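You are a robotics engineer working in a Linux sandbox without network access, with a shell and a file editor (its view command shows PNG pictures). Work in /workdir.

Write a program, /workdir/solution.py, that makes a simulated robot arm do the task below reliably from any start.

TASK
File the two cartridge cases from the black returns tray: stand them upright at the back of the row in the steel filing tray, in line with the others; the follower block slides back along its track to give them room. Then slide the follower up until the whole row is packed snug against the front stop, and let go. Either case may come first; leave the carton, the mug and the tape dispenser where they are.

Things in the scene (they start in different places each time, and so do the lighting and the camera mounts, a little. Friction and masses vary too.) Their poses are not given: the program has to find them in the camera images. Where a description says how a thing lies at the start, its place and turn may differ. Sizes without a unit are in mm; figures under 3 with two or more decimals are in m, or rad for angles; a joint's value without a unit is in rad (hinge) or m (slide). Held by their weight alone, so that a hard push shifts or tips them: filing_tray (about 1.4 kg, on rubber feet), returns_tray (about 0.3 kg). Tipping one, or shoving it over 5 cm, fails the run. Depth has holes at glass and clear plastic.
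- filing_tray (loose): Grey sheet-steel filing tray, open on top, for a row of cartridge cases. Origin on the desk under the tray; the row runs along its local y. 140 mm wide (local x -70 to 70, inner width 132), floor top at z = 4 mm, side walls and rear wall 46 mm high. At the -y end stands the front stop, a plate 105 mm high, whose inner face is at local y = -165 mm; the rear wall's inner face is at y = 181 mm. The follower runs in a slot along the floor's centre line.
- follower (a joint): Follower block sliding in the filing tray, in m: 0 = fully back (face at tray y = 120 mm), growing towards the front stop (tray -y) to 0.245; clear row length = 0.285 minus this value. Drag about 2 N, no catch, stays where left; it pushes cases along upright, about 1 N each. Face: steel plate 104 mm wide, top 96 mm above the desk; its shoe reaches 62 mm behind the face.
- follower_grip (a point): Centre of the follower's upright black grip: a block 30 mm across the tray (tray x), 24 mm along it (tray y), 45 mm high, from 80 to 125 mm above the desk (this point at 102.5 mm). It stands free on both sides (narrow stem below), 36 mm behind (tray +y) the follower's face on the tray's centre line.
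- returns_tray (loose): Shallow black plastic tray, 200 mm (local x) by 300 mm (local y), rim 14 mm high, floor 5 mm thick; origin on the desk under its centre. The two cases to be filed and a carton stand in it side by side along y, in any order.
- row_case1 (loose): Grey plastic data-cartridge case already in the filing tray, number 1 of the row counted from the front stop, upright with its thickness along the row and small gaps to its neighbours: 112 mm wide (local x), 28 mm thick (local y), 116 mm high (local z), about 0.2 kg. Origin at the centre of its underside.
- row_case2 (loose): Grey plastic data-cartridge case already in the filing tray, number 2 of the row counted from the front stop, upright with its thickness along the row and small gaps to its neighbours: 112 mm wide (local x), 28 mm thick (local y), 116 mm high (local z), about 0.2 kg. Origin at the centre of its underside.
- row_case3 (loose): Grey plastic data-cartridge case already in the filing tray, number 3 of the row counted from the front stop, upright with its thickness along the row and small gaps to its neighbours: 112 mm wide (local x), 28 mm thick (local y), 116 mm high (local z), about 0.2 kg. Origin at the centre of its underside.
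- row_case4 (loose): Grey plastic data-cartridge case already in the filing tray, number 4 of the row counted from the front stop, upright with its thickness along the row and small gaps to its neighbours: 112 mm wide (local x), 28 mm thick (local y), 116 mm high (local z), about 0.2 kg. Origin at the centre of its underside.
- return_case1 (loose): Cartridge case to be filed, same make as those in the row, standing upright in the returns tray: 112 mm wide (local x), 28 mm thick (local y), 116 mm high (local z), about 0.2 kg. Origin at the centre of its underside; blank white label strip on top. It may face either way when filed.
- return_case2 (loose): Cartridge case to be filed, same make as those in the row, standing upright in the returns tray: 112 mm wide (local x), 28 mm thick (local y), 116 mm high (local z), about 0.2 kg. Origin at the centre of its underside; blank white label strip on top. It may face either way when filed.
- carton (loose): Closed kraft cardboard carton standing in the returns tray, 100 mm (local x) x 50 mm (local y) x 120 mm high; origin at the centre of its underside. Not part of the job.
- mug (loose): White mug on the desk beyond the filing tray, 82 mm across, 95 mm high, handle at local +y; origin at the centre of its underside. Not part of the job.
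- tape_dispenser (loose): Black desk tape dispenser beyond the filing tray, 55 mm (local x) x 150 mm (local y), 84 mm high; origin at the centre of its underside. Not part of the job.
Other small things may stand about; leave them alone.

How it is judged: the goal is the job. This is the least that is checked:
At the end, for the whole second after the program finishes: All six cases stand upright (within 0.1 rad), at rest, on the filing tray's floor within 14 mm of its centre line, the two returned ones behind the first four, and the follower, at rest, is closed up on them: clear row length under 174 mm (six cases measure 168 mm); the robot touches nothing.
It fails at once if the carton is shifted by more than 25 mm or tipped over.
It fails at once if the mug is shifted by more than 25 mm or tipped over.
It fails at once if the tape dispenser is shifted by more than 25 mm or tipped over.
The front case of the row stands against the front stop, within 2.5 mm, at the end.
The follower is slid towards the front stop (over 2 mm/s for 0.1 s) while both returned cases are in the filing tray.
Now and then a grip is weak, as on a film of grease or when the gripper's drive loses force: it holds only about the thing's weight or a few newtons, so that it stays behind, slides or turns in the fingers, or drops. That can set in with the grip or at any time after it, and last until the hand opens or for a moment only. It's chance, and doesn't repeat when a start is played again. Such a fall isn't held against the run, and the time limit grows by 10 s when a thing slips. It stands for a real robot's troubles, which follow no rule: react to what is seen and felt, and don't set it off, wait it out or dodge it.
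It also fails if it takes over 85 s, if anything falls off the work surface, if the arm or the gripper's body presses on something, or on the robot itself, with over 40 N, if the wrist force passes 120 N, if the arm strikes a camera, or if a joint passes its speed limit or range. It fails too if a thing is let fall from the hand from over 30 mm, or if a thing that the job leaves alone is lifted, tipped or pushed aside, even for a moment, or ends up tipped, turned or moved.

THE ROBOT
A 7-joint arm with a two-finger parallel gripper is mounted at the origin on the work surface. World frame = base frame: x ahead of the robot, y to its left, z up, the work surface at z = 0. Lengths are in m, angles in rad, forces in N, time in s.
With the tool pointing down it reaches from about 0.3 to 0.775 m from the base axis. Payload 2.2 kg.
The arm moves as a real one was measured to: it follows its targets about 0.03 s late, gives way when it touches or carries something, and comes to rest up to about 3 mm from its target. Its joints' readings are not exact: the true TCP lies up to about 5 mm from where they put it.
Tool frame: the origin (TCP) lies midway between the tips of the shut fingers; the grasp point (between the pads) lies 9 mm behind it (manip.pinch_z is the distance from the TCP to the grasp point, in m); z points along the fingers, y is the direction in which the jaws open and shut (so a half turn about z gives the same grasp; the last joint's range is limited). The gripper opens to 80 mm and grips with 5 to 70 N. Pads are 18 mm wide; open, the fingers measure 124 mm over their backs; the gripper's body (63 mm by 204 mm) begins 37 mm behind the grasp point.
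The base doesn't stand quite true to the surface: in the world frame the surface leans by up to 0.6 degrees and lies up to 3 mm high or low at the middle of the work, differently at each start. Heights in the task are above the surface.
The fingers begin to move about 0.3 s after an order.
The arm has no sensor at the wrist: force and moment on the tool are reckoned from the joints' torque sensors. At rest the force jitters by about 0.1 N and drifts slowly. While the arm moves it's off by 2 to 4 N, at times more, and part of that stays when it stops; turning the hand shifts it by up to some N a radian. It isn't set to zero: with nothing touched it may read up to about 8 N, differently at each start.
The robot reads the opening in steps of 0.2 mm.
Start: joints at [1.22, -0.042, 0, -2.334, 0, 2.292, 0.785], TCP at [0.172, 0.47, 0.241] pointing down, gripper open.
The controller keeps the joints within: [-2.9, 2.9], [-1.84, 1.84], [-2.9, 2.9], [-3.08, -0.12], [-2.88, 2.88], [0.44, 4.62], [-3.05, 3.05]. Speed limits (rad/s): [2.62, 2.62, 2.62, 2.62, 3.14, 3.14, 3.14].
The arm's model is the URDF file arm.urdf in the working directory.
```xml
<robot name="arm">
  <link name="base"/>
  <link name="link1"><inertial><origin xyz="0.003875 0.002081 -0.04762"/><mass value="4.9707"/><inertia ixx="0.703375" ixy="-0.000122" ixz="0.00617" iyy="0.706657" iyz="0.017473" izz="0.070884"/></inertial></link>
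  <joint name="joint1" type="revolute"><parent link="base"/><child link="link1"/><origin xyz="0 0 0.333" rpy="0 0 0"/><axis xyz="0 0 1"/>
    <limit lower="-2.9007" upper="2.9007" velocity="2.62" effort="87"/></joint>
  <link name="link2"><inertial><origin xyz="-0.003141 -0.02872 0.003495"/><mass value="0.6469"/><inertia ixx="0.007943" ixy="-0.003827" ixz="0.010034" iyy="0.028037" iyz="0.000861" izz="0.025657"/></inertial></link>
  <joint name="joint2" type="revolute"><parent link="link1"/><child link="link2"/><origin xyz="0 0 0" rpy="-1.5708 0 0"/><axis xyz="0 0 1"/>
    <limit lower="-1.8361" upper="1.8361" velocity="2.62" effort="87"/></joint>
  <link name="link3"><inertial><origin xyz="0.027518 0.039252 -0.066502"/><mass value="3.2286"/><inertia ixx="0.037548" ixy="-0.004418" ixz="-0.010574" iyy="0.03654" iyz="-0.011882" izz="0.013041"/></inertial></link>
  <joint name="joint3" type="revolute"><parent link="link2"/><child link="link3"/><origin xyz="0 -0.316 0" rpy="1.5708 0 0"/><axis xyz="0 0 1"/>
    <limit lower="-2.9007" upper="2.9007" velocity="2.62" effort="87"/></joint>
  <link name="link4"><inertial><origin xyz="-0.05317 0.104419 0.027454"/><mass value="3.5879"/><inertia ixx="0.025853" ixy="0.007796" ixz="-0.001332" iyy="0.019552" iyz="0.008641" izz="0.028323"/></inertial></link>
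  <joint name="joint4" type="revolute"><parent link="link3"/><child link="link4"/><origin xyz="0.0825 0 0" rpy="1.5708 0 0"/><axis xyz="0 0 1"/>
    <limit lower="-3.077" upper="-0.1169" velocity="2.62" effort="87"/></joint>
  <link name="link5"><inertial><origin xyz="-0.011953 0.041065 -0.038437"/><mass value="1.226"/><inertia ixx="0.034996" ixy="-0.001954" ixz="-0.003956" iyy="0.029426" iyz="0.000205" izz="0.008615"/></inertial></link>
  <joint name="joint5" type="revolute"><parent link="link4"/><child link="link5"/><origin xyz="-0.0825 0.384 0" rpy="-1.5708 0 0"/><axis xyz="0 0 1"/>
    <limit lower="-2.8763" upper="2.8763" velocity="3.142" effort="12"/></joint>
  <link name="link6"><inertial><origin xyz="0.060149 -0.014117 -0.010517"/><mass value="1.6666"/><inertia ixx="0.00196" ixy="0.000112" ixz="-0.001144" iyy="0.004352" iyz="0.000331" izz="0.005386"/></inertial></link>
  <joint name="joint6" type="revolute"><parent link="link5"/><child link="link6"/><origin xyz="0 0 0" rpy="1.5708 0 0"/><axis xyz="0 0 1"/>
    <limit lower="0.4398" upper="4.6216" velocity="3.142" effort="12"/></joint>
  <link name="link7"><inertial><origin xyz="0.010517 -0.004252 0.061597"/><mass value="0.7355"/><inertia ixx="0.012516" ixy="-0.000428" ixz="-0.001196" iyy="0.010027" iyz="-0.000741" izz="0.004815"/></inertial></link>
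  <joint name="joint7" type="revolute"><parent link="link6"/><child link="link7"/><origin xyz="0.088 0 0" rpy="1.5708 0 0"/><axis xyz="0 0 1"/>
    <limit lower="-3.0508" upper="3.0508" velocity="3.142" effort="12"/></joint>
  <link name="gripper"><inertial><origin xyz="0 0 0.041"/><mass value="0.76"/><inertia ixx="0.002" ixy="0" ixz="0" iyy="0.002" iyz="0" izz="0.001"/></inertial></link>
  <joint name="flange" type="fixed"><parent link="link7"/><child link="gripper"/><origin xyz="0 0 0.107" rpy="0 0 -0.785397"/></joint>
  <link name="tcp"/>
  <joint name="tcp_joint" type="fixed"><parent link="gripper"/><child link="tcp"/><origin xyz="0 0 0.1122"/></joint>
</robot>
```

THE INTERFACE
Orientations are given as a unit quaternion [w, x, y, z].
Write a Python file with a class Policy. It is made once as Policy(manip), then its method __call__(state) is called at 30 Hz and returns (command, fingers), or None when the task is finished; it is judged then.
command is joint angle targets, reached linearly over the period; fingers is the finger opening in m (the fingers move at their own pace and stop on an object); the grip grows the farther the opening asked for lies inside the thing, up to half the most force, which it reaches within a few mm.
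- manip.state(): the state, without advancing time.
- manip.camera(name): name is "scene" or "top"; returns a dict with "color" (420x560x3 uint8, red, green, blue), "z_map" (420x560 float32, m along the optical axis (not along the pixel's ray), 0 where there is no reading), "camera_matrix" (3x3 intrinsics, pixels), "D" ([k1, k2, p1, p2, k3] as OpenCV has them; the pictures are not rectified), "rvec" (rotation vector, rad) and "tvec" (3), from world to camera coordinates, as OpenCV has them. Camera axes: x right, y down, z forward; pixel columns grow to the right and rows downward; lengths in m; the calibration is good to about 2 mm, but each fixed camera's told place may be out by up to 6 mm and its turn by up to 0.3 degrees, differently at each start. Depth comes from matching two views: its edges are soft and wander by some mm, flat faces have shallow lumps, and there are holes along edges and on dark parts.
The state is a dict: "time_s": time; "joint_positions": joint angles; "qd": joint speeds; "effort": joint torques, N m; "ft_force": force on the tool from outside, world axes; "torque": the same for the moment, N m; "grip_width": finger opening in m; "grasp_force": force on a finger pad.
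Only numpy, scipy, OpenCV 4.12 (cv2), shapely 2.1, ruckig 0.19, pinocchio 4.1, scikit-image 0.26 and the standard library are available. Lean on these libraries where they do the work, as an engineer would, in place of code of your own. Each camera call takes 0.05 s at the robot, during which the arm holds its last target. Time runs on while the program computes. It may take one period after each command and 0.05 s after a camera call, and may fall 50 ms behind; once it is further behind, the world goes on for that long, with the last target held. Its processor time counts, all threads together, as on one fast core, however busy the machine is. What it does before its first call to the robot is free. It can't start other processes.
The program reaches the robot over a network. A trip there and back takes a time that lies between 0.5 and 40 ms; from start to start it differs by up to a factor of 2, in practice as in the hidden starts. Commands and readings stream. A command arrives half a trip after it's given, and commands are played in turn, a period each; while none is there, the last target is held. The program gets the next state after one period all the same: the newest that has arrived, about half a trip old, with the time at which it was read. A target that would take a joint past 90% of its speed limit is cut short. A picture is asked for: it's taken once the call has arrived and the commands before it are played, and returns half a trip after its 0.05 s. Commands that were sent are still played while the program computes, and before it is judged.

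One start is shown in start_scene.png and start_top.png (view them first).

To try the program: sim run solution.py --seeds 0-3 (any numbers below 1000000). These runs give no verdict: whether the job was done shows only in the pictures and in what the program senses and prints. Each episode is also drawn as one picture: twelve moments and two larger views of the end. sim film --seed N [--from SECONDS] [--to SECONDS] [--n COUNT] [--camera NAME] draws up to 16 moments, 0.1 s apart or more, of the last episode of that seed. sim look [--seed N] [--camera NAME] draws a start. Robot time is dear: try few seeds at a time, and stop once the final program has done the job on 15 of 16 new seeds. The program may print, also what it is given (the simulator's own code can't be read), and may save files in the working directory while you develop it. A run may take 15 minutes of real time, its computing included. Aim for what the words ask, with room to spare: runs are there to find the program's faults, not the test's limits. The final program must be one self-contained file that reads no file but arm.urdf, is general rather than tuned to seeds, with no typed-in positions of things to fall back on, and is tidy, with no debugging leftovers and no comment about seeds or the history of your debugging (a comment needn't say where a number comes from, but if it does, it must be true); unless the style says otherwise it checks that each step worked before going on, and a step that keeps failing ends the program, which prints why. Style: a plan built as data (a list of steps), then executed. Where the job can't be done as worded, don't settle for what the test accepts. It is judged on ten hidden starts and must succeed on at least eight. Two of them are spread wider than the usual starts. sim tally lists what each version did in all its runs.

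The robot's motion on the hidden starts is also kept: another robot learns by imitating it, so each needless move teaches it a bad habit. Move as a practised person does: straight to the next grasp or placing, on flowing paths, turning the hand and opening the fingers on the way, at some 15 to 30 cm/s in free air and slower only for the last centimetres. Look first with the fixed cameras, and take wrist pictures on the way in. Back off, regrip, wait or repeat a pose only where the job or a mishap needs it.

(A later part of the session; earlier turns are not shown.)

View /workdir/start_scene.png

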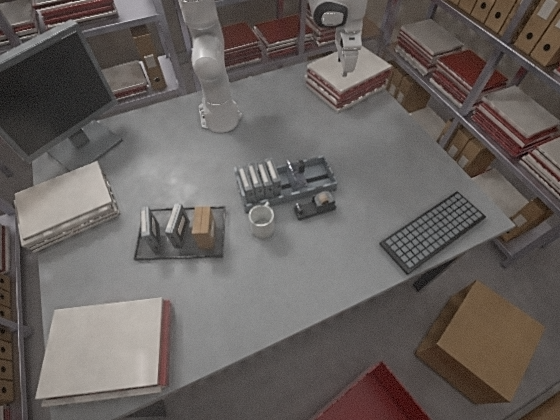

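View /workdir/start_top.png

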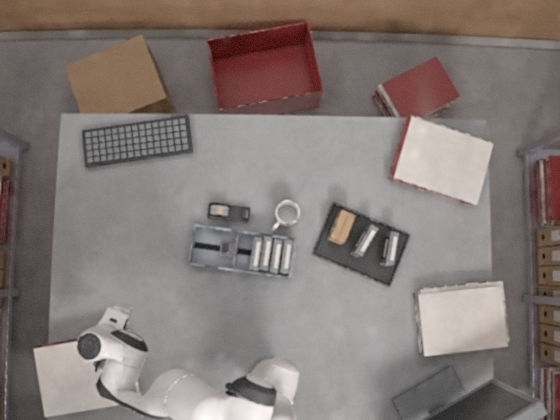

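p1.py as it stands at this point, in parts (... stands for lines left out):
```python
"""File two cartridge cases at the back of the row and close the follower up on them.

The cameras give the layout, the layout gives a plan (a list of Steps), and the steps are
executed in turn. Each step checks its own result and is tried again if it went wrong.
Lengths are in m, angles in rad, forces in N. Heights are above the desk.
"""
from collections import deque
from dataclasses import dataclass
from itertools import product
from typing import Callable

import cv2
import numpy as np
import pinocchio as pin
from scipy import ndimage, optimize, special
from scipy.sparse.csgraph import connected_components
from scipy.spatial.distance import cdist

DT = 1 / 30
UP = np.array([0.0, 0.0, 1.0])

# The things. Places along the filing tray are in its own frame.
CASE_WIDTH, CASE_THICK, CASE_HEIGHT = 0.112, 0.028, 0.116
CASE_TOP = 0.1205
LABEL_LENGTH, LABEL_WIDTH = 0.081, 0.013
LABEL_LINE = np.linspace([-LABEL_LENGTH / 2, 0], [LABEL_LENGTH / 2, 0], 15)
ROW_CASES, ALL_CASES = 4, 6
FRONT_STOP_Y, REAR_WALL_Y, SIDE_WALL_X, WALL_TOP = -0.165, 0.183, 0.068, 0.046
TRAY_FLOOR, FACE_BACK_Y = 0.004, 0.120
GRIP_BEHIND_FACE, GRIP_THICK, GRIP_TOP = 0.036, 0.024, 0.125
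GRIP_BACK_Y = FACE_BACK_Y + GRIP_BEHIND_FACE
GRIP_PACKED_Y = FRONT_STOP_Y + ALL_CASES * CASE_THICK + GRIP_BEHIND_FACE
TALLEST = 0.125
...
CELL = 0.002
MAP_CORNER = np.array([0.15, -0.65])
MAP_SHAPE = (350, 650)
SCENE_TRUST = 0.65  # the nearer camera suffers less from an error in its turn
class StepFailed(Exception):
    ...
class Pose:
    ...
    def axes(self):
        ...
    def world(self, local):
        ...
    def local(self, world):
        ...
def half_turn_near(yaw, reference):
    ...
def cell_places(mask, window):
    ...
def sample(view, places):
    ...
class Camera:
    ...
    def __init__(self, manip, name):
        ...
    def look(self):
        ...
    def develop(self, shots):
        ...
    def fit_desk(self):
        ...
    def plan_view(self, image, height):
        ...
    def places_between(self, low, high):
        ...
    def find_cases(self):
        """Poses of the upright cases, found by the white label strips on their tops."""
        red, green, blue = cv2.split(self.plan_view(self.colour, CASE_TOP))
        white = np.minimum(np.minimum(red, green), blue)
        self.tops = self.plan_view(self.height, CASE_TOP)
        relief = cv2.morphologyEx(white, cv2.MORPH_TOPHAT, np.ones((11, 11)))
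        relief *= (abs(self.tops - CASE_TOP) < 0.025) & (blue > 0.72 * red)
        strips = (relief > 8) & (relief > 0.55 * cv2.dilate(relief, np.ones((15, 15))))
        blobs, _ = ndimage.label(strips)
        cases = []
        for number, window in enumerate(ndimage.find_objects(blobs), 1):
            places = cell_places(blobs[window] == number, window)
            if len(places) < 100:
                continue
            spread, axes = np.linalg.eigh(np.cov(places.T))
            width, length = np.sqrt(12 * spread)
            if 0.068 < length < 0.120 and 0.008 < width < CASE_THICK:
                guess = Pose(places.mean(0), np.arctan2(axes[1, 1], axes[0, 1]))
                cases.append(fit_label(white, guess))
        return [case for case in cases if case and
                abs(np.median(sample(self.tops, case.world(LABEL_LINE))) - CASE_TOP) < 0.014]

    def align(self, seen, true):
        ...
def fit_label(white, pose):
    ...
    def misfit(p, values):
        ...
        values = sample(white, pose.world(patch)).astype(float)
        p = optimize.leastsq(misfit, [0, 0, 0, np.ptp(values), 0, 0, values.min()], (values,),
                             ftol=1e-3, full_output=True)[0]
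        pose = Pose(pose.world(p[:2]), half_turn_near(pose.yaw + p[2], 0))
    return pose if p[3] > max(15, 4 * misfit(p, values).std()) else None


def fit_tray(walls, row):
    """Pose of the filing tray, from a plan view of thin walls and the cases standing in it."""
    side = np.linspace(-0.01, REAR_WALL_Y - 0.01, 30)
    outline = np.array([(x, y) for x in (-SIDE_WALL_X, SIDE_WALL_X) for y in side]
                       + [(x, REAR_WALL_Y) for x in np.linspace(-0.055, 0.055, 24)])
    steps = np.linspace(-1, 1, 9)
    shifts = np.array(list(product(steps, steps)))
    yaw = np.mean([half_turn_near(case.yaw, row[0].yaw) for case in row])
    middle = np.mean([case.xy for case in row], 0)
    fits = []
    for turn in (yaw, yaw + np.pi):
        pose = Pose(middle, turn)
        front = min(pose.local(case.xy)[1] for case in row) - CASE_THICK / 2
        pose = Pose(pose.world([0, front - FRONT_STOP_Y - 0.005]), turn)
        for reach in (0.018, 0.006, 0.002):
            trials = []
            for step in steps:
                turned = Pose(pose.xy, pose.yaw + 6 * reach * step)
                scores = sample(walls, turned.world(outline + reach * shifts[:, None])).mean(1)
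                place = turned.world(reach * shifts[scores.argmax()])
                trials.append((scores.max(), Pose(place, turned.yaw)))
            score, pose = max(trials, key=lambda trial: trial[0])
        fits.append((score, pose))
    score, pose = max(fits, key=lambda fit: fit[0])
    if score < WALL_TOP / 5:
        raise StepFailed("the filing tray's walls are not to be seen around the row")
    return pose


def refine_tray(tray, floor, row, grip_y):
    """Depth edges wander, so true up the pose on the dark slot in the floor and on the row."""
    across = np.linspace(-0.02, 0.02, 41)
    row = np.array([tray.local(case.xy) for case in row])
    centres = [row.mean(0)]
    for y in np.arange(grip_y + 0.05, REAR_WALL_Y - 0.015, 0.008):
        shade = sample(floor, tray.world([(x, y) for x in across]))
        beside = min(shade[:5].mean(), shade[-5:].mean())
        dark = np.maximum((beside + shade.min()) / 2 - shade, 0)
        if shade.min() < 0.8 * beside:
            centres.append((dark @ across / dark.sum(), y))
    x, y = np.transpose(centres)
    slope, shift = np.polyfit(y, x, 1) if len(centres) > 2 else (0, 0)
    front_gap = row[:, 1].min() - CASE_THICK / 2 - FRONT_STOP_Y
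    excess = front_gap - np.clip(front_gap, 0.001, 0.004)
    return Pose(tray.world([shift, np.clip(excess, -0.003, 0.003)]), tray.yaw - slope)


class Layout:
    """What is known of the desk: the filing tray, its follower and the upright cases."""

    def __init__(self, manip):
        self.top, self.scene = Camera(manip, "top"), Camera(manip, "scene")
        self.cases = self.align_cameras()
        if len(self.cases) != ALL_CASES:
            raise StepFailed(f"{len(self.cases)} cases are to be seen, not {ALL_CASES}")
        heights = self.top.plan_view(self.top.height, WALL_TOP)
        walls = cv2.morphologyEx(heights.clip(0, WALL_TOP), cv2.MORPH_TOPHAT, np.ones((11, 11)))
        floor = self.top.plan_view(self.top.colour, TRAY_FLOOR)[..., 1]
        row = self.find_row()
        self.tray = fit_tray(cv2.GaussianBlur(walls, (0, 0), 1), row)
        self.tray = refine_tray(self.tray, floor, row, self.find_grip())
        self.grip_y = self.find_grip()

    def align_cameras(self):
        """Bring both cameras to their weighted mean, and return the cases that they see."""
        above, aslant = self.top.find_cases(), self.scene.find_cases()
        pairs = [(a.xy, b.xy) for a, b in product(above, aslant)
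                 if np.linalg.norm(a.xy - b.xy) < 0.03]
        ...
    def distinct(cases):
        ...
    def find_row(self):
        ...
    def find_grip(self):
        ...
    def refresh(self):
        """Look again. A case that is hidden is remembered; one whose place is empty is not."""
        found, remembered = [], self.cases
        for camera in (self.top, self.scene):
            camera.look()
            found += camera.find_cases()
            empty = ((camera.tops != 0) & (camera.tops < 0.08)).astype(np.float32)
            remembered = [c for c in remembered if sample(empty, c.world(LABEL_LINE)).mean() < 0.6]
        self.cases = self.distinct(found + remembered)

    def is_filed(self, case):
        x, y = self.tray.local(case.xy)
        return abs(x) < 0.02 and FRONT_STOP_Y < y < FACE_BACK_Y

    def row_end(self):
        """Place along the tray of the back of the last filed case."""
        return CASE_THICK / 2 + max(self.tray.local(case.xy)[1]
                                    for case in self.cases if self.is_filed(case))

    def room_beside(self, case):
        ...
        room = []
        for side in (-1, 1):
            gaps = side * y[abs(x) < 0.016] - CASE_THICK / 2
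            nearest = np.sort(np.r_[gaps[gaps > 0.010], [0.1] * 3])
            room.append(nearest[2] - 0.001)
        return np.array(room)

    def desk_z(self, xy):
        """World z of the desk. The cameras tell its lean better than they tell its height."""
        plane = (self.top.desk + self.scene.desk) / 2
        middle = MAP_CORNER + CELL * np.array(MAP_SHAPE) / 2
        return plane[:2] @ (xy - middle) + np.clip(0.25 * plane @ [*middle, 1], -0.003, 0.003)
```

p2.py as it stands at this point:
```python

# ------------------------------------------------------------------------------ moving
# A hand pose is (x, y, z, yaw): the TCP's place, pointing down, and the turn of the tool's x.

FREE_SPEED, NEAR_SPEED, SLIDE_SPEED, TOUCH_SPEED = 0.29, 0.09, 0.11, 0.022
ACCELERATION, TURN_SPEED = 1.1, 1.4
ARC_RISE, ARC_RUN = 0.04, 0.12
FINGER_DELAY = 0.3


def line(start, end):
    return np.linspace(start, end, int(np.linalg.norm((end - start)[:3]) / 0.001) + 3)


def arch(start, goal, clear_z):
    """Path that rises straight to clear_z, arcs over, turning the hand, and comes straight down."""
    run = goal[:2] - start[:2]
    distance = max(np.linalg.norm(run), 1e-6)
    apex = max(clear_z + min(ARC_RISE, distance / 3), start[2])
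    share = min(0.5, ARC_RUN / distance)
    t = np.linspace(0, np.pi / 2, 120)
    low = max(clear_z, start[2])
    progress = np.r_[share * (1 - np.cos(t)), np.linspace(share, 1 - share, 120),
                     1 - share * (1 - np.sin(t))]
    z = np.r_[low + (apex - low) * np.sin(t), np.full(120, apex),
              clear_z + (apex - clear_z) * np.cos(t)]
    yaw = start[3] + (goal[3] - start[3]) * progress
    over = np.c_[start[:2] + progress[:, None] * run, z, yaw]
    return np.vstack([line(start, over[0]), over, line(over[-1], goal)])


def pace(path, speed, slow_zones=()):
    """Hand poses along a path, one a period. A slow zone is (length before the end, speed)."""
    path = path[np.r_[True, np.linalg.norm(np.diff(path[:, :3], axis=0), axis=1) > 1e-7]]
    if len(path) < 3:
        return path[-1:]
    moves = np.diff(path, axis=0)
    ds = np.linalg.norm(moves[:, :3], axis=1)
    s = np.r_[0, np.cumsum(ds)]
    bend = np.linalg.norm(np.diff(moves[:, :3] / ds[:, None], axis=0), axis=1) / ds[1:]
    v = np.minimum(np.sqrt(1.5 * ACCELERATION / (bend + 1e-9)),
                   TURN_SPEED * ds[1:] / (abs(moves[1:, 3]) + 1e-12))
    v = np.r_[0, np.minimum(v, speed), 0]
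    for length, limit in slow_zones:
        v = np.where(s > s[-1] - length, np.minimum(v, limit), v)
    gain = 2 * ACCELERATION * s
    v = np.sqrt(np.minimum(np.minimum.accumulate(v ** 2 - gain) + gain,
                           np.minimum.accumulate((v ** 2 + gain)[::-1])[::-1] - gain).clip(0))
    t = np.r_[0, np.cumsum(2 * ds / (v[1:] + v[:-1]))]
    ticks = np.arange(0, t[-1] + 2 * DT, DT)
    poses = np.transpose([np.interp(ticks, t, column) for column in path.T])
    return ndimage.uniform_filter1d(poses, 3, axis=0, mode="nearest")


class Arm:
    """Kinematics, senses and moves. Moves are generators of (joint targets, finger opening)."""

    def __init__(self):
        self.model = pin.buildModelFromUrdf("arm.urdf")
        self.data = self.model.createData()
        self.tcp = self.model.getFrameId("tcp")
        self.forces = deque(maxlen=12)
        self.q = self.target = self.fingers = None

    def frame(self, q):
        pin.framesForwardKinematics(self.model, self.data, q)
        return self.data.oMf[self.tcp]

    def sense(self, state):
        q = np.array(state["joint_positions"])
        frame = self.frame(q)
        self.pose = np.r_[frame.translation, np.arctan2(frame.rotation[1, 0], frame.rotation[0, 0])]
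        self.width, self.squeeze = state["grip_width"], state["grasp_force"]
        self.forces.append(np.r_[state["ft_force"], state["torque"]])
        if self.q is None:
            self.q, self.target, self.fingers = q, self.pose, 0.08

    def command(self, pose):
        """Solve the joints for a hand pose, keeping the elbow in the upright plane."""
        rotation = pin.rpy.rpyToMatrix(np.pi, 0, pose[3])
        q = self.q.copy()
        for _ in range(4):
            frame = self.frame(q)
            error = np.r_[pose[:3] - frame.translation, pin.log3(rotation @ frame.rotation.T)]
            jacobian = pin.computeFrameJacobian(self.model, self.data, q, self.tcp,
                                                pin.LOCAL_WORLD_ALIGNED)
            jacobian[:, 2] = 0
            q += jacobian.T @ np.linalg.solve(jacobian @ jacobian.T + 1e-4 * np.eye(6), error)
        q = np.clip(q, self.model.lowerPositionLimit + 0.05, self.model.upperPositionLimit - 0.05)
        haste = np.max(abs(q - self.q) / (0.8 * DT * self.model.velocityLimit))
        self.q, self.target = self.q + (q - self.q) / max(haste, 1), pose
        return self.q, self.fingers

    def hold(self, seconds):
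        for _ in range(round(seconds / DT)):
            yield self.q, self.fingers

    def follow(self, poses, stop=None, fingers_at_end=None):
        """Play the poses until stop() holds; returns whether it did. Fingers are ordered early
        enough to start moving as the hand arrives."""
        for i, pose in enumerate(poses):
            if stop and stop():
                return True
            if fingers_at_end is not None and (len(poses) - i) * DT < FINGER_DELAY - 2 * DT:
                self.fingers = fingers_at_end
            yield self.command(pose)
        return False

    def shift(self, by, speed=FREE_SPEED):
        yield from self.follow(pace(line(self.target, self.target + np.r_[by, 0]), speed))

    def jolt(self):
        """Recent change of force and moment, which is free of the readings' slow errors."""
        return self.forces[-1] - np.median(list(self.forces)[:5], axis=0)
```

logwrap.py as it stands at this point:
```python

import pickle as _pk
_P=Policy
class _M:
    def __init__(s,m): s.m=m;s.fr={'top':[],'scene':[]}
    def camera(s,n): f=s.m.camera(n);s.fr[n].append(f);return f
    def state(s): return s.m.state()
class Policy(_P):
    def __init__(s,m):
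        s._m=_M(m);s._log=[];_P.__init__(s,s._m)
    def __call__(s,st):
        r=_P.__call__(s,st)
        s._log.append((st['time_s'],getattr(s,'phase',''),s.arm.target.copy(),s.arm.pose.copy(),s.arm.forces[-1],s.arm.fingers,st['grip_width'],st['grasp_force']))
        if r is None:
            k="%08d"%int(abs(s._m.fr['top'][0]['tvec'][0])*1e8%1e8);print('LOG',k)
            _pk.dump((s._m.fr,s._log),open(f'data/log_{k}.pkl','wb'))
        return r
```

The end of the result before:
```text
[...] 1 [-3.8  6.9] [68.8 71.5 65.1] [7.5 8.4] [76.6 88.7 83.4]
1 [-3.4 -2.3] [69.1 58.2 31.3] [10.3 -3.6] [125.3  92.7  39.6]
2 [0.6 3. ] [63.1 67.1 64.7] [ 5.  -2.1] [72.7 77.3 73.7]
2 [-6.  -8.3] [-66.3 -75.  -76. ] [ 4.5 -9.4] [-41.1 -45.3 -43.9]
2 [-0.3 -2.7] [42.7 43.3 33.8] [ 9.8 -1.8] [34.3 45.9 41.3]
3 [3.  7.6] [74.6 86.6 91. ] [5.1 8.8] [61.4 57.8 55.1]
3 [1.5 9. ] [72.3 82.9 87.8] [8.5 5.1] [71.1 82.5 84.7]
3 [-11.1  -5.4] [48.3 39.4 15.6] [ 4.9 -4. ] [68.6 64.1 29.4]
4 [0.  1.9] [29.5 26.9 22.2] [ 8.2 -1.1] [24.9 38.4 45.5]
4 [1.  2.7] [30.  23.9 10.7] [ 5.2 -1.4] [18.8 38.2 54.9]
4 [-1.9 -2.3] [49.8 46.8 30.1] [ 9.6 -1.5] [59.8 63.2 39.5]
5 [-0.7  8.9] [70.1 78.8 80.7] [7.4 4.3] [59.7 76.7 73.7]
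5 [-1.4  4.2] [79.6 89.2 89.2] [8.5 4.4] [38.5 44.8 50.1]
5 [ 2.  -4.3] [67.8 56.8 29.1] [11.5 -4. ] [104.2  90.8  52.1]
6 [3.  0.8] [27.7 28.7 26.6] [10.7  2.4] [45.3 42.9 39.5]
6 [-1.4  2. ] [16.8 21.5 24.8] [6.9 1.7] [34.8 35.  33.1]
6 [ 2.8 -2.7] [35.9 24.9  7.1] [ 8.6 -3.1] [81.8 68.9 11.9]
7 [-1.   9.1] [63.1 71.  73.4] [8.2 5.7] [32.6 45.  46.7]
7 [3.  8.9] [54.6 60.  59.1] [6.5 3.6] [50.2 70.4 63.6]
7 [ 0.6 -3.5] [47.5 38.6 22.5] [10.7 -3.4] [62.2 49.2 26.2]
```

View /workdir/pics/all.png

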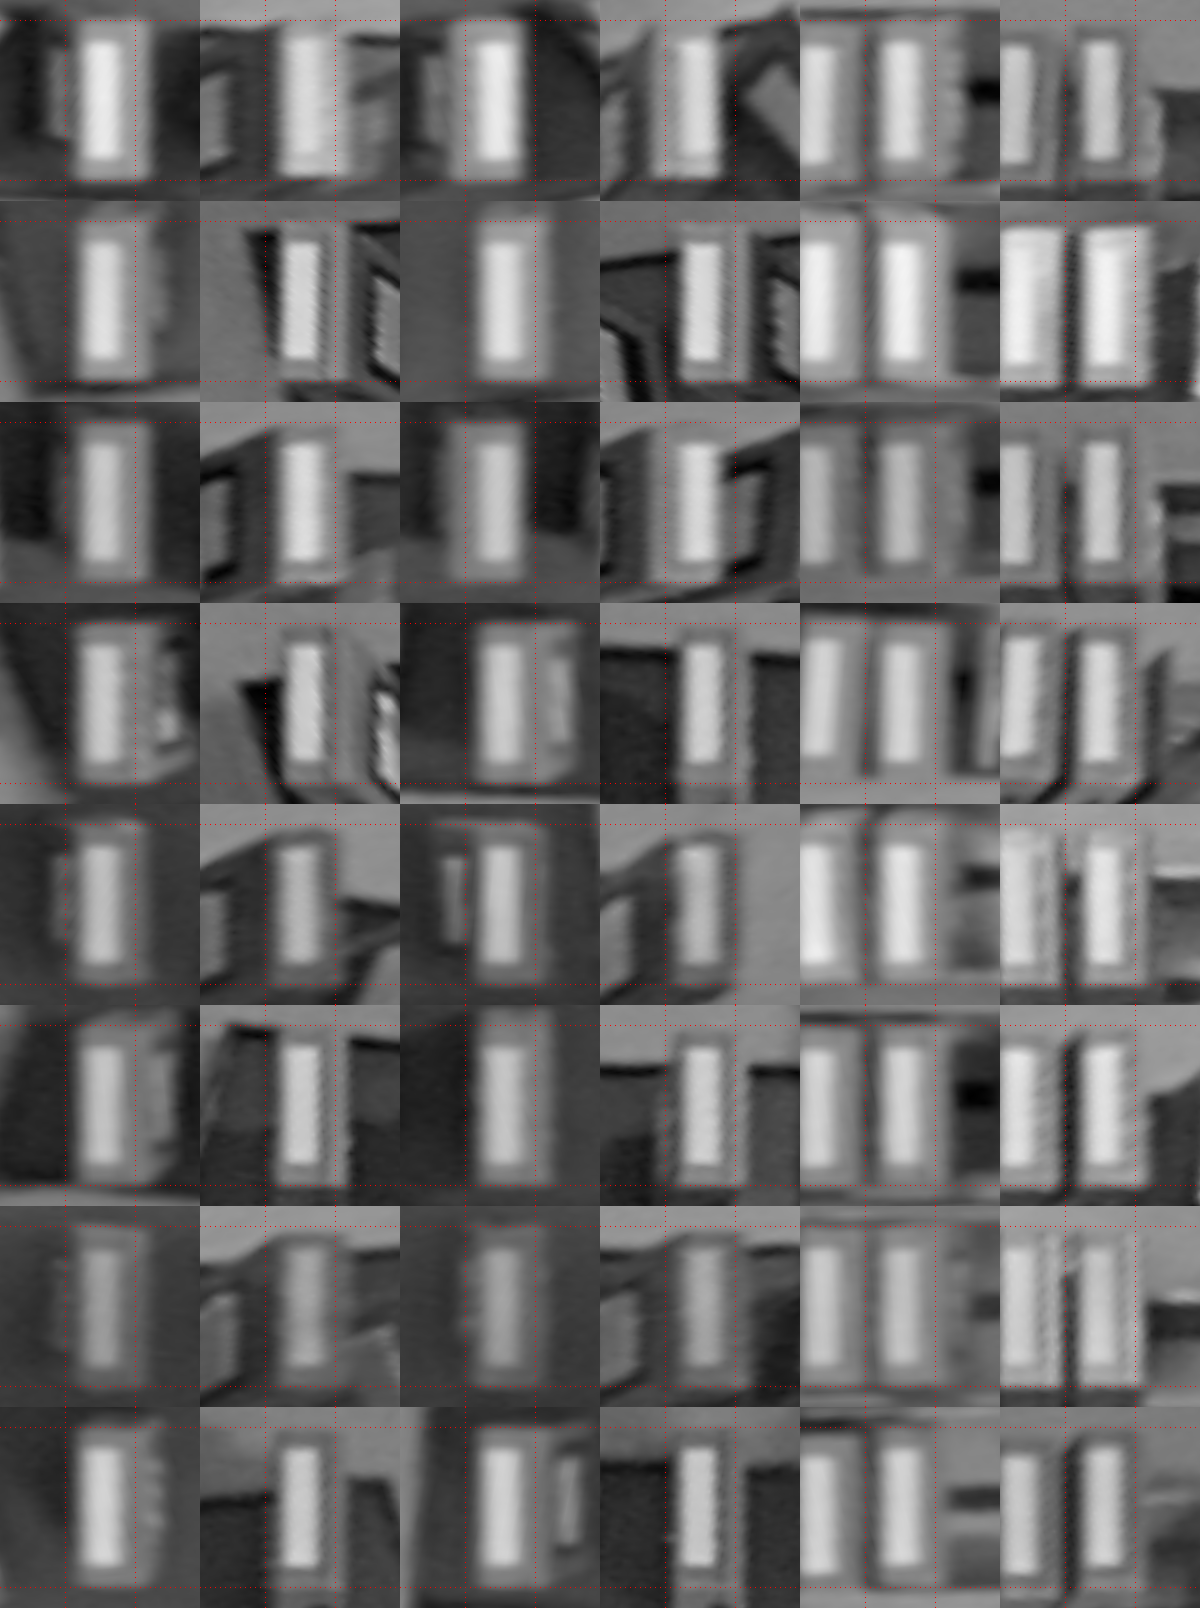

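```bash
cd /workdir; python3 - <<'E'
s=open('p1.py').read()
def rep(a,b):
    global s
    assert s.count(a)==1,a
    s=s.replace(a,b)
rep("LABEL_LENGTH, LABEL_WIDTH = 0.081, 0.013","LABEL_LENGTH, LABEL_WIDTH, LABEL_OFF_CENTRE = 0.081, 0.013, 0.004")
rep('''                guess = Pose(places.mean(0), np.arctan2(axes[1, 1], axes[0, 1]))
                cases.append(fit_label(white, guess))
        return [case for case in cases if case and
                abs(np.median(sample(self.tops, case.world(LABEL_LINE))) - CASE_TOP) < 0.014]
''','''                label = fit_label(white, Pose(places.mean(0), np.arctan2(axes[1, 1], axes[0, 1])))
                if label and self.shows_whole_top(label):
                    cases.append(case_under(label, white))
        return cases

    def shows_whole_top(self, label):
        heights = sample(self.tops, label.world(1.2 * LABEL_LINE)) - CASE_TOP
        return abs(np.median(heights)) < 0.018 and heights.max() < 0.03
''')
rep('''def fit_tray(''','''def case_under(label, white):
    """The label lies off centre: the case's lit top reaches farther out on one side of it."""
    left, right = (sample(white, label.world(LABEL_LINE + [0, y])).mean()
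                   for y in (CASE_THICK / 2, -CASE_THICK / 2))
    return Pose(label.world([0, np.sign(left - right) * LABEL_OFF_CENTRE]), label.yaw)


def fit_tray(''')
rep("FRONT_STOP_Y - 0.005]","FRONT_STOP_Y]")
a=s.index("def refine_tray");b=s.index("class Layout")
s=s[:a]+'''def refine_tray(tray, floor, row, grip_y):
    """Depth edges wander, so true up the pose on the dark slot in the floor and on the row."""
    across = np.linspace(-0.02, 0.02, 41)
    slot = []
    for y in np.arange(grip_y + 0.05, REAR_WALL_Y - 0.015, 0.008):
        shade = sample(floor, tray.world([(x, y) for x in across]))
        beside = min(shade[:5].mean(), shade[-5:].mean())
        dark = np.maximum((beside + shade.min()) / 2 - shade, 0)
        if shade.min() < 0.8 * beside:
            slot.append((dark @ across / dark.sum(), y))
    rear = np.median(slot, 0) if slot else np.array([0, FACE_BACK_Y])
    places = tray.local([case.xy for case in row])
    run = rear - places.mean(0)
    case_turn = np.mean([half_turn_near(case.yaw - tray.yaw, 0) for case in row])
    turn = (case_turn - run[0] / run[1]) / 2
    # The gap before the front case is much like those between the cases.
    gaps = np.diff([FRONT_STOP_Y - CASE_THICK / 2, *np.sort(places[:, 1])])
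    along = np.clip(0.6 * (gaps[0] - gaps[1:].mean()), -0.003, 0.003)
    return Pose(tray.world([rear[0] + turn * rear[1], along]), tray.yaw + turn)


'''+s[b:]
rep('''        self.grip_y = self.find_grip()
''','''        self.grip_y = self.find_grip()
        self.in_sight = list(self.cases)
        tall = self.top.places_between(0.085, 0.16)
        half_size = np.array([CASE_WIDTH, CASE_THICK]) / 2 + 0.01
        self.bystanders = tall[np.all([(abs(case.local(tall)) > half_size).any(1)
                                       for case in self.cases], axis=0)]
''')
rep('''        self.cases = self.distinct(found + remembered)
''','''        known = [case.xy for case in self.cases]
        self.in_sight = self.distinct(found)
        self.cases = sorted(self.distinct(found + remembered),
                            key=lambda case: cdist([case.xy], known).min())[:ALL_CASES]

    def require_all_standing(self):
        if len(self.cases) != ALL_CASES:
            raise StepFailed(f"{len(self.cases)} cases are found upright, not {ALL_CASES}")

    def nearest_case(self, xy):
        return min(self.cases, key=lambda case: np.linalg.norm(case.xy - xy))
''')
rep('''        if len(self.cases) != ALL_CASES:
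            raise StepFailed(f"{len(self.cases)} cases are to be seen, not {ALL_CASES}")
''','''        self.require_all_standing()
''')
a=s.index("    def row_end");b=s.index("    def desk_z")
s=s[:a]+'''    def row(self):
        """The filed cases, front first."""
        return sorted(filter(self.is_filed, self.cases), key=lambda c: self.tray.local(c.xy)[1])

    def unfiled(self):
        return [case for case in self.cases if not self.is_filed(case)]

    def row_end(self):
        """Place along the tray of the back of the last filed case."""
        return self.tray.local(self.row()[-1].xy)[1] + CASE_THICK / 2

    def room_beside(self, case):
        """Free width for a finger at the middle of the case's -y and +y faces."""
        faces = list(product(np.linspace(-0.5, 0.5, 20) * CASE_WIDTH,
                             (-CASE_THICK / 2, CASE_THICK / 2)))
        others = [other.world(faces) for other in self.cases if other is not case]
        x, y = case.local(np.vstack([self.bystanders, *others])).T
        y = y[abs(x) < 0.016]
        return np.array([-y[y < 0].max(initial=-0.1), y[y > 0].min(initial=0.1)]) - CASE_THICK / 2

'''+s[b:]
open('p1.py','w').write(s)

s=open('p2.py').read()
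rep("0.29, 0.09, 0.11, 0.022","0.28, 0.09, 0.11, 0.022")
rep("ARC_RISE, ARC_RUN = 0.04, 0.12\nFINGER_DELAY = 0.3","ARC_RISE, ARC_RUN = 0.035, 0.12\nINERTIA_LEAD = 0.004  # s^2: targets lead by this times the acceleration, against overshoot\nFINGER_DELAY = 0.3")
rep("np.arange(0, t[-1] + 2 * DT, DT)","np.arange(-2 * DT, t[-1] + 3 * DT, DT)")
rep('ndimage.uniform_filter1d(poses, 3, axis=0, mode="nearest")','ndimage.gaussian_filter1d(poses, 1.6, axis=0, mode="nearest")')
rep("        self.forces = deque(maxlen=12)\n","        self.forces, self.trail = deque(maxlen=10), deque(maxlen=5)\n        self.trim = np.zeros(4)  # makes up for the arm's sideways error on upright stretches\n")
rep('''        self.forces.append(''','''        self.trail.append(self.pose[:3])
        self.forces.append(''')
rep("        self.q, self.target = self.q + (q - self.q) / max(haste, 1), pose\n","        self.q = self.q + (q - self.q) / max(haste, 1)\n")
a=s.index("    def hold")
s=s[:a]+'''    def wait(self, done, limit):
        """Hold still until done() holds, for at most limit seconds; returns whether it did."""
        for _ in range(round(limit / DT)):
            if done():
                return True
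            yield self.q, self.fingers
        return False

    def follow(self, poses, stop=None, fingers=None):
        """Play the poses until stop() holds; returns whether it did. fingers(pose, last) gives
        the opening for the pose that the hand will have reached when the fingers obey."""
        lead = np.diff(poses, 2, axis=0, prepend=poses[:1], append=poses[-1:])
        lead *= INERTIA_LEAD / DT ** 2 * np.array([1, 1, 1, 0])
        for i, pose in enumerate(poses):
            if stop and stop():
                return True
            if fingers:
                ahead = min(i + round(FINGER_DELAY / DT), len(poses) - 1)
                self.fingers = fingers(poses[ahead], ahead == len(poses) - 1)
            self.trim *= 0.96
            if i >= 5 and np.linalg.norm((pose - poses[i - 5])[:2]) < 0.0005:
                self.trim[:2] += 0.1 * np.clip((pose - self.pose)[:2], -0.002, 0.002)
            self.target = pose
            yield self.command(pose + lead[i] + self.trim)
        return False

    def ease_off(self):
        """Stop pressing: bring the target back to where the hand is."""
        self.trim[:] = 0
        for self.target in np.linspace(self.target, [*self.pose[:3], self.target[3]], 4)[1:]:
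            yield self.command(self.target)

    def brake(self):
        """Come smoothly to rest from a move that was cut short in free air."""
        stride = np.r_[self.trail[-1] - self.trail[-2], 0]
        for share in np.linspace(0.85, 0, 6):
            self.target = self.target + share * stride
            yield self.command(self.target + self.trim)

    def shift(self, by):
        yield from self.follow(pace(line(self.target, self.target + np.r_[by, 0]), FREE_SPEED))

    def jolt(self):
        """Recent change of force and moment, which is free of the readings' slow errors."""
        return self.forces[-1] - np.median(list(self.forces)[:5], axis=0)

    def is_over(self, goal):
        return np.linalg.norm((self.pose - goal)[:2]) < 0.01

'''
open('p2.py','w').write(s)
E
cat > p3.py <<'E'

# ------------------------------------------------------------------------------ the job

FINGER_THICK, FINGER_PLAY = 0.016, 0.014
CASE_GRASP_HEIGHT = CASE_TOP - 0.026
GRIP_GRASP_HEIGHT = GRIP_TOP - 0.018
EMPTY_CLEAR_HEIGHT = TALLEST + 0.018
LADEN_CLEAR_HEIGHT = EMPTY_CLEAR_HEIGHT + CASE_GRASP_HEIGHT - TRAY_FLOOR
LOOK_HEIGHT = 0.21
FIRM_SQUEEZE = 18.0
MAX_TRIES = 3


@dataclass
class Step:
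    name: str
    action: Callable
    args: tuple = ()


class Policy:
    def __init__(self, manip):
        cv2.setNumThreads(1)
        self.manip, self.arm, self.layout = manip, Arm(), None
        self.offset = np.zeros(2)  # from where the cameras see a place to where the arm finds it
        self.taken_from = None     # where the case in the hand stood
        self.commands = self.run()

    def __call__(self, state):
        self.arm.sense(state)
        return next(self.commands, None)

    def make_plan(self):
        """The steps that remain to be done, given the layout."""
        layout, plan = self.layout, []
        cases = sorted(layout.unfiled(), key=lambda case: -layout.room_beside(case).min())
        if cases and layout.grip_y < GRIP_BACK_Y - 0.008:
            plan += [Step("take hold of the follower", self.grasp_follower),
                     Step("slide the follower back", self.open_up)]
        # Gaps for the fingers; the one at the follower's low plate can be narrower.
        gap = (FACE_BACK_Y - layout.row_end() - len(cases) * CASE_THICK) / (len(cases) + 0.75)
        for n, case in enumerate(cases, 1):
            y = layout.row_end() + n * (gap + CASE_THICK) - CASE_THICK / 2
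            slot, number = Pose(layout.tray.world([0, y]), layout.tray.yaw), len(layout.row()) + n
            plan += [Step(f"grasp case {number}", self.grasp_case, (case.xy,)),
                     Step(f"file case {number}", self.file_case, (slot,))]
        return plan + [Step("take hold of the follower again", self.grasp_follower),
                       Step("pack the row", self.pack),
                       Step("withdraw and check the row", self.inspect)]

    def run(self):
        """Execute the plan. After a failed step: free the hand, look, and plan afresh."""
        failures = Counter()
        try:
            self.layout = self.survey()
            plan = self.make_plan()
            while plan:
                self.step = step = plan.pop(0)
                try:
                    yield from step.action(*step.args)
                except StepFailed as why:
                    print(f"'{step.name}' failed: {why}")
                    failures[step.name] += 1
                    yield from self.recover()
                    if failures[step.name] == MAX_TRIES:
                        raise StepFailed(f"'{step.name}' failed {MAX_TRIES} times") from why
                    plan = self.make_plan()
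            print("Done: both cases are filed and the row is packed.")
        except StepFailed as why:
            print(f"Giving up: {why}")

    def survey(self):
        for _ in range(MAX_TRIES - 1):
            try:
                return Layout(self.manip)
            except StepFailed as why:
                print(f"Looking again: {why}")
        return Layout(self.manip)

    # Steps

    def grasp_follower(self):
        """The jaws close along the tray, so they drive the grip by shape and centre it."""
        layout = self.layout
        room = np.array([layout.grip_y - GRIP_THICK / 2 - layout.row_end(), np.inf])
        grip = Pose(layout.tray.world([0, layout.grip_y]), layout.tray.yaw)
        yield from self.reach_around(grip, GRIP_THICK, GRIP_GRASP_HEIGHT, room)
        yield from self.feel_grasp(GRIP_THICK)

    def open_up(self):
        """Slide the follower to its back stop, which also ties the arm to the cameras' frame."""
        beyond = yield from self.slide(GRIP_BACK_Y, doubt=0.013, drag=4.5, direction=1)
        if beyond is None or abs(beyond) > 0.018:
            raise StepFailed("the follower's back stop was not felt where it should be")
        self.offset += beyond * self.layout.tray.axes[1]
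        self.layout.grip_y = GRIP_BACK_Y
        yield from self.let_go(0.005)

    def grasp_case(self, xy):
        case = self.layout.nearest_case(xy)
        room = self.layout.room_beside(case)
        yield from self.reach_around(case, CASE_THICK, CASE_GRASP_HEIGHT, room)
        self.layout.refresh()  # while the fingers close, the filing tray is in view
        yield from self.feel_grasp(CASE_THICK)
        self.layout.require_all_standing()
        self.taken_from = Pose(case.xy, case.yaw)

    def file_case(self, slot):
        arm, layout = self.arm, self.layout
        goal = self.hand_pose(slot, CASE_GRASP_HEIGHT)
        clear_z = layout.desk_z(slot.xy) + LADEN_CLEAR_HEIGHT
        side = 0
        for attempt in range(1, MAX_TRIES + 1):
            short = yield from self.set_down(goal, clear_z)
            if short < 0.7 * (WALL_TOP - TRAY_FLOOR):
                break
            print("The case came down on a wall of the tray; moving it over.")
            side = -side or np.sign(arm.jolt()[3:5] @ slot.axes[1])
            yield from arm.ease_off()
            goal[:2] += 0.007 * attempt * side * slot.axes[0]
            clear_z = arm.pose[2] + 0.008
        else:
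            raise StepFailed("the case does not go down to the tray's floor")
        case = layout.nearest_case(self.taken_from.xy)
        case.xy, case.yaw, self.taken_from = slot.xy, slot.yaw, None
        yield from self.let_go(0.007, meanwhile=layout.refresh)
        layout.require_all_standing()

    def pack(self):
        tray, row = self.layout.tray, self.layout.row()
        stop_y = min(FRONT_STOP_Y, tray.local(row[0].xy)[1] - CASE_THICK / 2)
        packed_y = stop_y + ALL_CASES * CASE_THICK + GRIP_BEHIND_FACE
        beyond = yield from self.slide(packed_y, doubt=0.003, drag=6.0, direction=-1)
        for n, case in enumerate(row):
            case.xy = tray.world([tray.local(case.xy)[0], stop_y + (n + 0.5) * CASE_THICK])
        if beyond is not None and beyond < -0.003:
            raise StepFailed(f"the follower jammed {-1000 * beyond:.0f} mm short")
        yield from self.let_go(0.003)

    def inspect(self):
        layout = self.layout
        yield from self.rise()
        layout.refresh()
        row = layout.row()
        if len(row) != ALL_CASES:
            raise StepFailed(f"{len(row)} cases stand in the row, not {ALL_CASES}")
        slack = [layout.tray.local(case.xy)[1] - n * CASE_THICK
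                 for n, case in enumerate(row) if case in layout.in_sight]
        # In a packed row it can't be told to which side of its case a label lies.
        if slack and slack[-1] - slack[0] > 4 * LABEL_OFF_CENTRE + 0.003:
            raise StepFailed("there are still gaps in the row")

    def recover(self):
        """Put down what is held, let go, get out of the cameras' way and look again."""
        arm, layout = self.arm, self.layout
        if self.taken_from and self.holds(CASE_THICK):
            goal = self.hand_pose(self.taken_from, CASE_GRASP_HEIGHT)
            clear_z = arm.target[2] if arm.is_over(goal) else LADEN_CLEAR_HEIGHT
            with suppress(StepFailed):
                yield from self.set_down(goal, clear_z)
        self.taken_from = None
        if arm.fingers < arm.width - 0.002:
            yield from self.let_go(0.004)
        yield from self.rise()
        layout.refresh()
        if len(layout.cases) < ALL_CASES or any(c not in layout.in_sight for c in layout.unfiled()):
            bearing = np.arctan2(arm.target[1], arm.target[0]) + 0.6
            aside = np.r_[0.4 * np.cos(bearing), 0.4 * np.sin(bearing), 1.5 * LOOK_HEIGHT]
            yield from arm.shift(aside - arm.target[:3])
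            layout.refresh()
        layout.require_all_standing()
        with suppress(StepFailed):
            layout.grip_y = layout.find_grip()

    # Moves that the steps share

    def hand_pose(self, thing, height):
        """Hand pose with the jaws along the thing's y, the wrist nearest its middle."""
        bearing = np.arctan2(thing.xy[1], thing.xy[0])
        return np.r_[thing.xy + self.offset, self.layout.desk_z(thing.xy) + height,
                     half_turn_near(thing.yaw, bearing / 2)]

    def holds(self, thickness):
        return abs(self.arm.width - thickness) < 0.004

    def reach_around(self, thing, thickness, height, room):
        """Bring a finger down into the room on either side of a thing, and start closing."""
        arm = self.arm
        play = np.clip((room - FINGER_THICK) / 2, 0.004, FINGER_PLAY)
        clear_z = self.layout.desk_z(thing.xy) + EMPTY_CLEAR_HEIGHT

        def fingers(pose, last):
            if last:
                return 0.0
            return thickness + play.sum() if pose[2] > clear_z - 0.01 else arm.fingers

        def bumped():
            return arm.is_over(goal) and arm.pose[2] < clear_z - 0.008 and arm.jolt()[2] > 9

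        for nudge in (0, 0.007, -0.007):
            between = Pose(thing.world([0, (play[1] - play[0]) / 2 + nudge]), thing.yaw)
            goal = self.hand_pose(between, height)
            poses = pace(arch(arm.target, goal, clear_z), FREE_SPEED, [(0.03, NEAR_SPEED)])
            if not (yield from arm.follow(poses, bumped, fingers)):
                self.offset += nudge * thing.axes[1]
                return
            print("A fingertip came down on something; moving over.")
            arm.fingers = thickness + play.sum()
            yield from arm.ease_off()
            yield from arm.shift((clear_z - arm.target[2]) * UP)
        raise StepFailed("the fingers find no way down")

    def feel_grasp(self, thickness):
        """Wait for a firm hold; a weak one is taken again on the spot."""
        arm = self.arm
        for _ in range(MAX_TRIES):
            arm.fingers = 0.0
            yield from arm.wait(lambda: arm.width < thickness + 0.001, 1.0)
            yield from arm.wait(lambda: arm.squeeze > FIRM_SQUEEZE, 0.2)
            if not self.holds(thickness):
                raise StepFailed(f"the fingers closed to {1000 * arm.width:.0f} mm")
            if arm.squeeze > FIRM_SQUEEZE:
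                return
            print("The grip is weak; taking it again.")
            yield from self.let_go(0.003)
        raise StepFailed("the grip stays weak")

    def let_go(self, play, meanwhile=None):
        """Open by some play on either side, making use of the time that the fingers take."""
        arm = self.arm
        held = arm.width
        arm.fingers = held + 2 * play
        yield from arm.ease_off()
        if meanwhile:
            meanwhile()
        yield from arm.wait(lambda: arm.width > held + 0.002, 1.0)

    def set_down(self, goal, clear_z):
        """Carry the case over and lower it until it bears; returns how far above the goal."""
        arm = self.arm
        start, overtravel = arm.target, 0.012
        poses = pace(arch(start, goal - np.r_[overtravel * UP, 0], clear_z), FREE_SPEED,
                     [(overtravel + WALL_TOP + 0.005, NEAR_SPEED),
                      (overtravel + 0.007, TOUCH_SPEED)])

        def weak_on_lifting():
            return arm.squeeze < FIRM_SQUEEZE and arm.is_over(start) and not arm.is_over(goal)

        def bears():
            above = arm.pose[2] - goal[2]
            return (arm.is_over(goal) and above < TALLEST and arm.target[2] < arm.pose[2]
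                    and arm.jolt()[2] > (5.5 if above < 0.008 else 9))

        stopped = yield from arm.follow(
            poses, lambda: not self.holds(CASE_THICK) or weak_on_lifting() or bears())
        if not self.holds(CASE_THICK) or weak_on_lifting():
            yield from arm.brake()
            raise StepFailed("the grip went weak" if self.holds(CASE_THICK)
                             else "the case slipped out of the fingers")
        if not stopped:
            raise StepFailed("no floor was felt under the case")
        return arm.pose[2] - goal[2]

    def slide(self, y, doubt, drag, direction):
        """Slide the held follower to a stop that is expected within doubt of tray place y.
        Returns how far beyond y it was felt, or None. The hand leans on the grip a little,
        so that the tray's feet hold."""
        arm, tray = self.arm, self.layout.tray
        ahead = direction * np.r_[tray.axes[1], 0]
        at_rest = np.median(arm.forces, axis=0)[:3]
        stop = self.hand_pose(Pose(tray.world([0, y]), tray.yaw), GRIP_GRASP_HEIGHT - 0.003)
        give = 0.009  # how far the arm yields before the stop is told from the drag
        poses = pace(line(arm.target, stop + np.r_[(doubt + give) * ahead, 0]), SLIDE_SPEED,
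                     [(2 * doubt + give + 0.002, TOUCH_SPEED)])

        def beyond():
            return (arm.pose - stop)[:3] @ ahead

        def blocked():
            push = (at_rest - arm.forces[-1][:3]) @ ahead
            stalled = (arm.trail[-1] - arm.trail[0]) @ ahead < 0.0006
            return push > drag + 10 or (stalled and push > drag and beyond() > -doubt)

        return beyond() if (yield from arm.follow(poses, blocked)) else None

    def rise(self):
        yield from self.arm.shift(max(LOOK_HEIGHT - self.arm.target[2], 0) * UP)
E
sed -i 's/^from collections import deque/from collections import Counter, deque\nfrom contextlib import suppress/; /^GRIP_PACKED_Y/d' p1.py
cat > logwrap.py <<'E'

import pickle as _pk
_P=Policy
np.set_printoptions(precision=1,suppress=True,linewidth=200)
class _M:
    def __init__(s,m): s.m=m;s.fr={'top':[],'scene':[]}
    def camera(s,n): f=s.m.camera(n);s.fr[n].append(f);return f
    def state(s): return s.m.state()
class Policy(_P):
    def __init__(s,m):
        s._m=_M(m);s._log=[];_P.__init__(s,s._m);s._o=[]
    def slide(s,*a,**k):
        r=yield from _P.slide(s,*a,**k);s._o.append('slide %s'%(r and round(r*1e3,1)));return r
    def set_down(s,*a,**k):
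        r=yield from _P.set_down(s,*a,**k);s._o.append('down %.1f'%(r*1e3));return r
    def reach_around(s,*a):
        s._o.append('room %.0f'%(a[3].min()*1e3));yield from _P.reach_around(s,*a)
    def recover(s):
        print('  at',s._log[-1][0]);yield from _P.recover(s)
    def __call__(s,st):
        r=_P.__call__(s,st)
        s._log.append((st['time_s'],s.step.name[:9] if hasattr(s,'step') else '',s.arm.target.copy(),s.arm.pose.copy(),s.arm.forces[-1],s.arm.fingers,st['grip_width'],st['grasp_force']))
        if r is None:
            k="%08d"%int(abs(s._m.fr['top'][0]['tvec'][0])*1e8%1e8);print('LOG',k,*s._o)
            L=s.layout
            if L:
                P=L.tray.local([c.xy for c in L.row()])*1e3
                print('x',P[:,0],'y0 %.1f'%P[0,1],'pitch',np.diff(P[:,1]),'seen',[int(c in L.in_sight) for c in L.row()])
            _pk.dump((s._m.fr,s._log),open(f'data/log_{k}.pkl','wb'))
        return r
E
cat > mk.sh <<'E'
cat p1.py p2.py p3.py logwrap.py > dev.py
cat p1.py p2.py p3.py | sed 's/self.step = step = /step = /' > solution.py
E
sh mk.sh; python3 t1.py | grep -v slot | head -32;  sim run dev.py --seeds 1-3
```

```text
0 t 0.11 [ 492.2 -110.1] -14.3 grip 36.6 end -29.8
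    [   3.3 -144.8] [  -4.1 -111.3] [ -0.1 -78.6] [ -3.4 -43.8] ('room', array([46.7, 49.5])) ('room', array([86., 49.]))
    6 6 [-0.   0.2 -0.1] [-0.4  0.3 -0.3] [ 0.2  0.1 -0.7] [ 0.2 -0.3 -0.5] [-0.2 -0.2  0.5] [ 0.8 -0.2 -0.6]
    refresh 0.05 6
1 t 0.12 [570.6 263.4] 13.1 grip 42.9 end -30.4
    [ -1.  -44.4] ('room', array([86. , 46.4])) [ -0.4 -78.7] [   2.9 -112.2] [  -3.3 -144.9] ('room', array([50.1, 65.8]))
    6 3 [-0.6 -0.7  0.2] [0.3 0.2 0.4] [-0.6  0.3  0.5]
    refresh 0.06 6
2 t 0.12 [ 550.  -134.1] -11.7 grip 42.2 end -28.7
    [   0.6 -145.3] [   0.7 -111.9] [  0.5 -77.9] [ -0.4 -42.7] ('room', array([31.6, 53.3])) ('room', array([86. , 31.5]))
    6 6 [ 0.3  0.  -0.1] [-0.   0.1  0.1] [-0.3  0.1 -0.2] [ 0.1 -0.3 -0.3] [ 0.  -0.4 -0. ] [ 0.1  0.5 -0.3]
    refresh 0.05 6
3 t 0.11 [509.5 103.6] 2.4 grip 18.8 end -30.0
    ('room', array([86., 48.])) ('room', array([47.7, 86. ])) [  -3.2 -145.6] [  0.7 -76.9] [   0.3 -110.9] [  3.7 -44. ]
    6 6 [-0.3 -1.5 -0.5] [-0.3 -0.6  0.2] [0.2 0.5 0.3] [-0.2  0.3 -0.1] [0.2 0.6 0.1] [0.1 0.8 0.4]
    refresh 0.05 6
4 t 0.11 [ 585.6 -120.8] -11.6 grip 63.1 end -29.2
    ('room', array([47.6, 60.5])) ('room', array([54.3, 86. ])) [  -2.3 -143.5] [   0.3 -110.2] [  3.  -78.5] [  2.3 -43.2]
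    6 3 [-0.6  0.5 -0.4] [ 0.3  0.5 -0.6] [ 0.3 -1.  -0.6]
    refresh 0.06 6
5 t 0.11 [535.6 288.7] -6.0 grip 44.4 end -29.0
    [   2.9 -145.3] [ -0.8 -77.2] [   3.2 -110.6] [ -2.6 -43. ] ('room', array([86. , 57.3])) ('room', array([46.1, 86. ]))
    6 6 [-0.   0.1 -0.1] [ 0.1 -0.   0.2] [ 0.6  0.1 -0.4] [-0.1 -0.1  0. ] [0.4 0.3 0.3] [-0.8 -0.5 -0.1]
    refresh 0.05 6
6 t 0.11 [ 428.7 -156. ] -3.8 grip 74.1 end -29.7
    [  -1.8 -145.6] [ -1.2 -75.8] [ -2.  -43.7] [   5.2 -110. ] ('room', array([64. , 49.8])) ('room', array([86. , 62.3]))
    6 4 [-0.4  1.7 -0.1] [ 0.6  1.  -0. ] [-0.6 -1.7  0.1] [ 0.3 -1.  -0.6]
    refresh 0.05 6
7 t 0.10 [493.  223.7] -8.0 grip 68.7 end -29.7
    [   0.8 -145.9] [   0.4 -111.8] [  3.  -77.6] [ -2.  -43.7] ('room', array([45.6, 86. ])) ('room', array([86. , 48.9]))
    6 6 [0.2 0.  0.1] [ 0.3 -0.3  0.1] [ 0.  -0.6  0. ] [-0.1 -0.6  0. ] [-0.4  0.2  0.1] [-0.1  1.3  0.3]
    refresh 0.05 6
seed 1: ran (37.31 s, 0.07 s of it while the program computed)
  peaks (forces smoothed over 0.04 s; joint_speed as a share of its limit): {'wrist_N': 12.16, 'joint_speed': 0.32}
  printed:
    'file case 5' failed: the grip went weak
      at 10.0583
    Done: both cases are filed and the row is packed.
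    LOG 02795127 room 63 slide 2.4 room 50 down 5.2 room 50 down -2.6 room 86 down -2.8 room 50 slide 0.7
    x [-5.   0.3 -2.8 -3.4  0.9  4.2] y0 -149.1 pitch [28.5 19.8 35.8 21.4 35.8] seen [1, 1, 1, 1, 1, 1]
seed 2: ran (25.4 s, 0.06 s of it while the program computed)
  peaks (forces smoothed over 0.04 s; joint_speed as a share of its limit): {'wrist_N': 12.11, 'joint_speed': 0.26}
  printed:
    Done: both cases are filed and the row is packed.
    LOG 01023107 room 59 slide 2.6 room 32 down 1.1 room 86 down 0.8 room 49 slide 0.9
    x [ 0.7  1.   1.2 -0.8 -5.5 -4.5] y0 -148.6 pitch [20.4 36.  27.6 28.  28.5] seen [1, 1, 1, 1, 1, 1]
seed 3: ran (27.27 s, 0.07 s of it while the program computed)
  peaks (forces smoothed over 0.04 s; joint_speed as a share of its limit): {'wrist_N': 12.06, 'joint_speed': 0.24}
  printed:
    Done: both cases are filed and the row is packed.
    LOG 00793241 room 36 slide 9.2 room 48 down 1.0 room 47 down 1.4 room 50 slide 0.9
    x [-3.2  0.8  1.2  3.7  1.9  3.9] y0 -149.0 pitch [28.9 19.9 35.8 19.6 35.7] seen [1, 1, 1, 1, 1, 1]
seed 1 drawn, picture: /workdir/pics/film_12_1.png
seed 2 drawn, picture: /workdir/pics/film_12_2.png
seed 3 drawn, picture: /workdir/pics/film_12_3.png
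3 run
```

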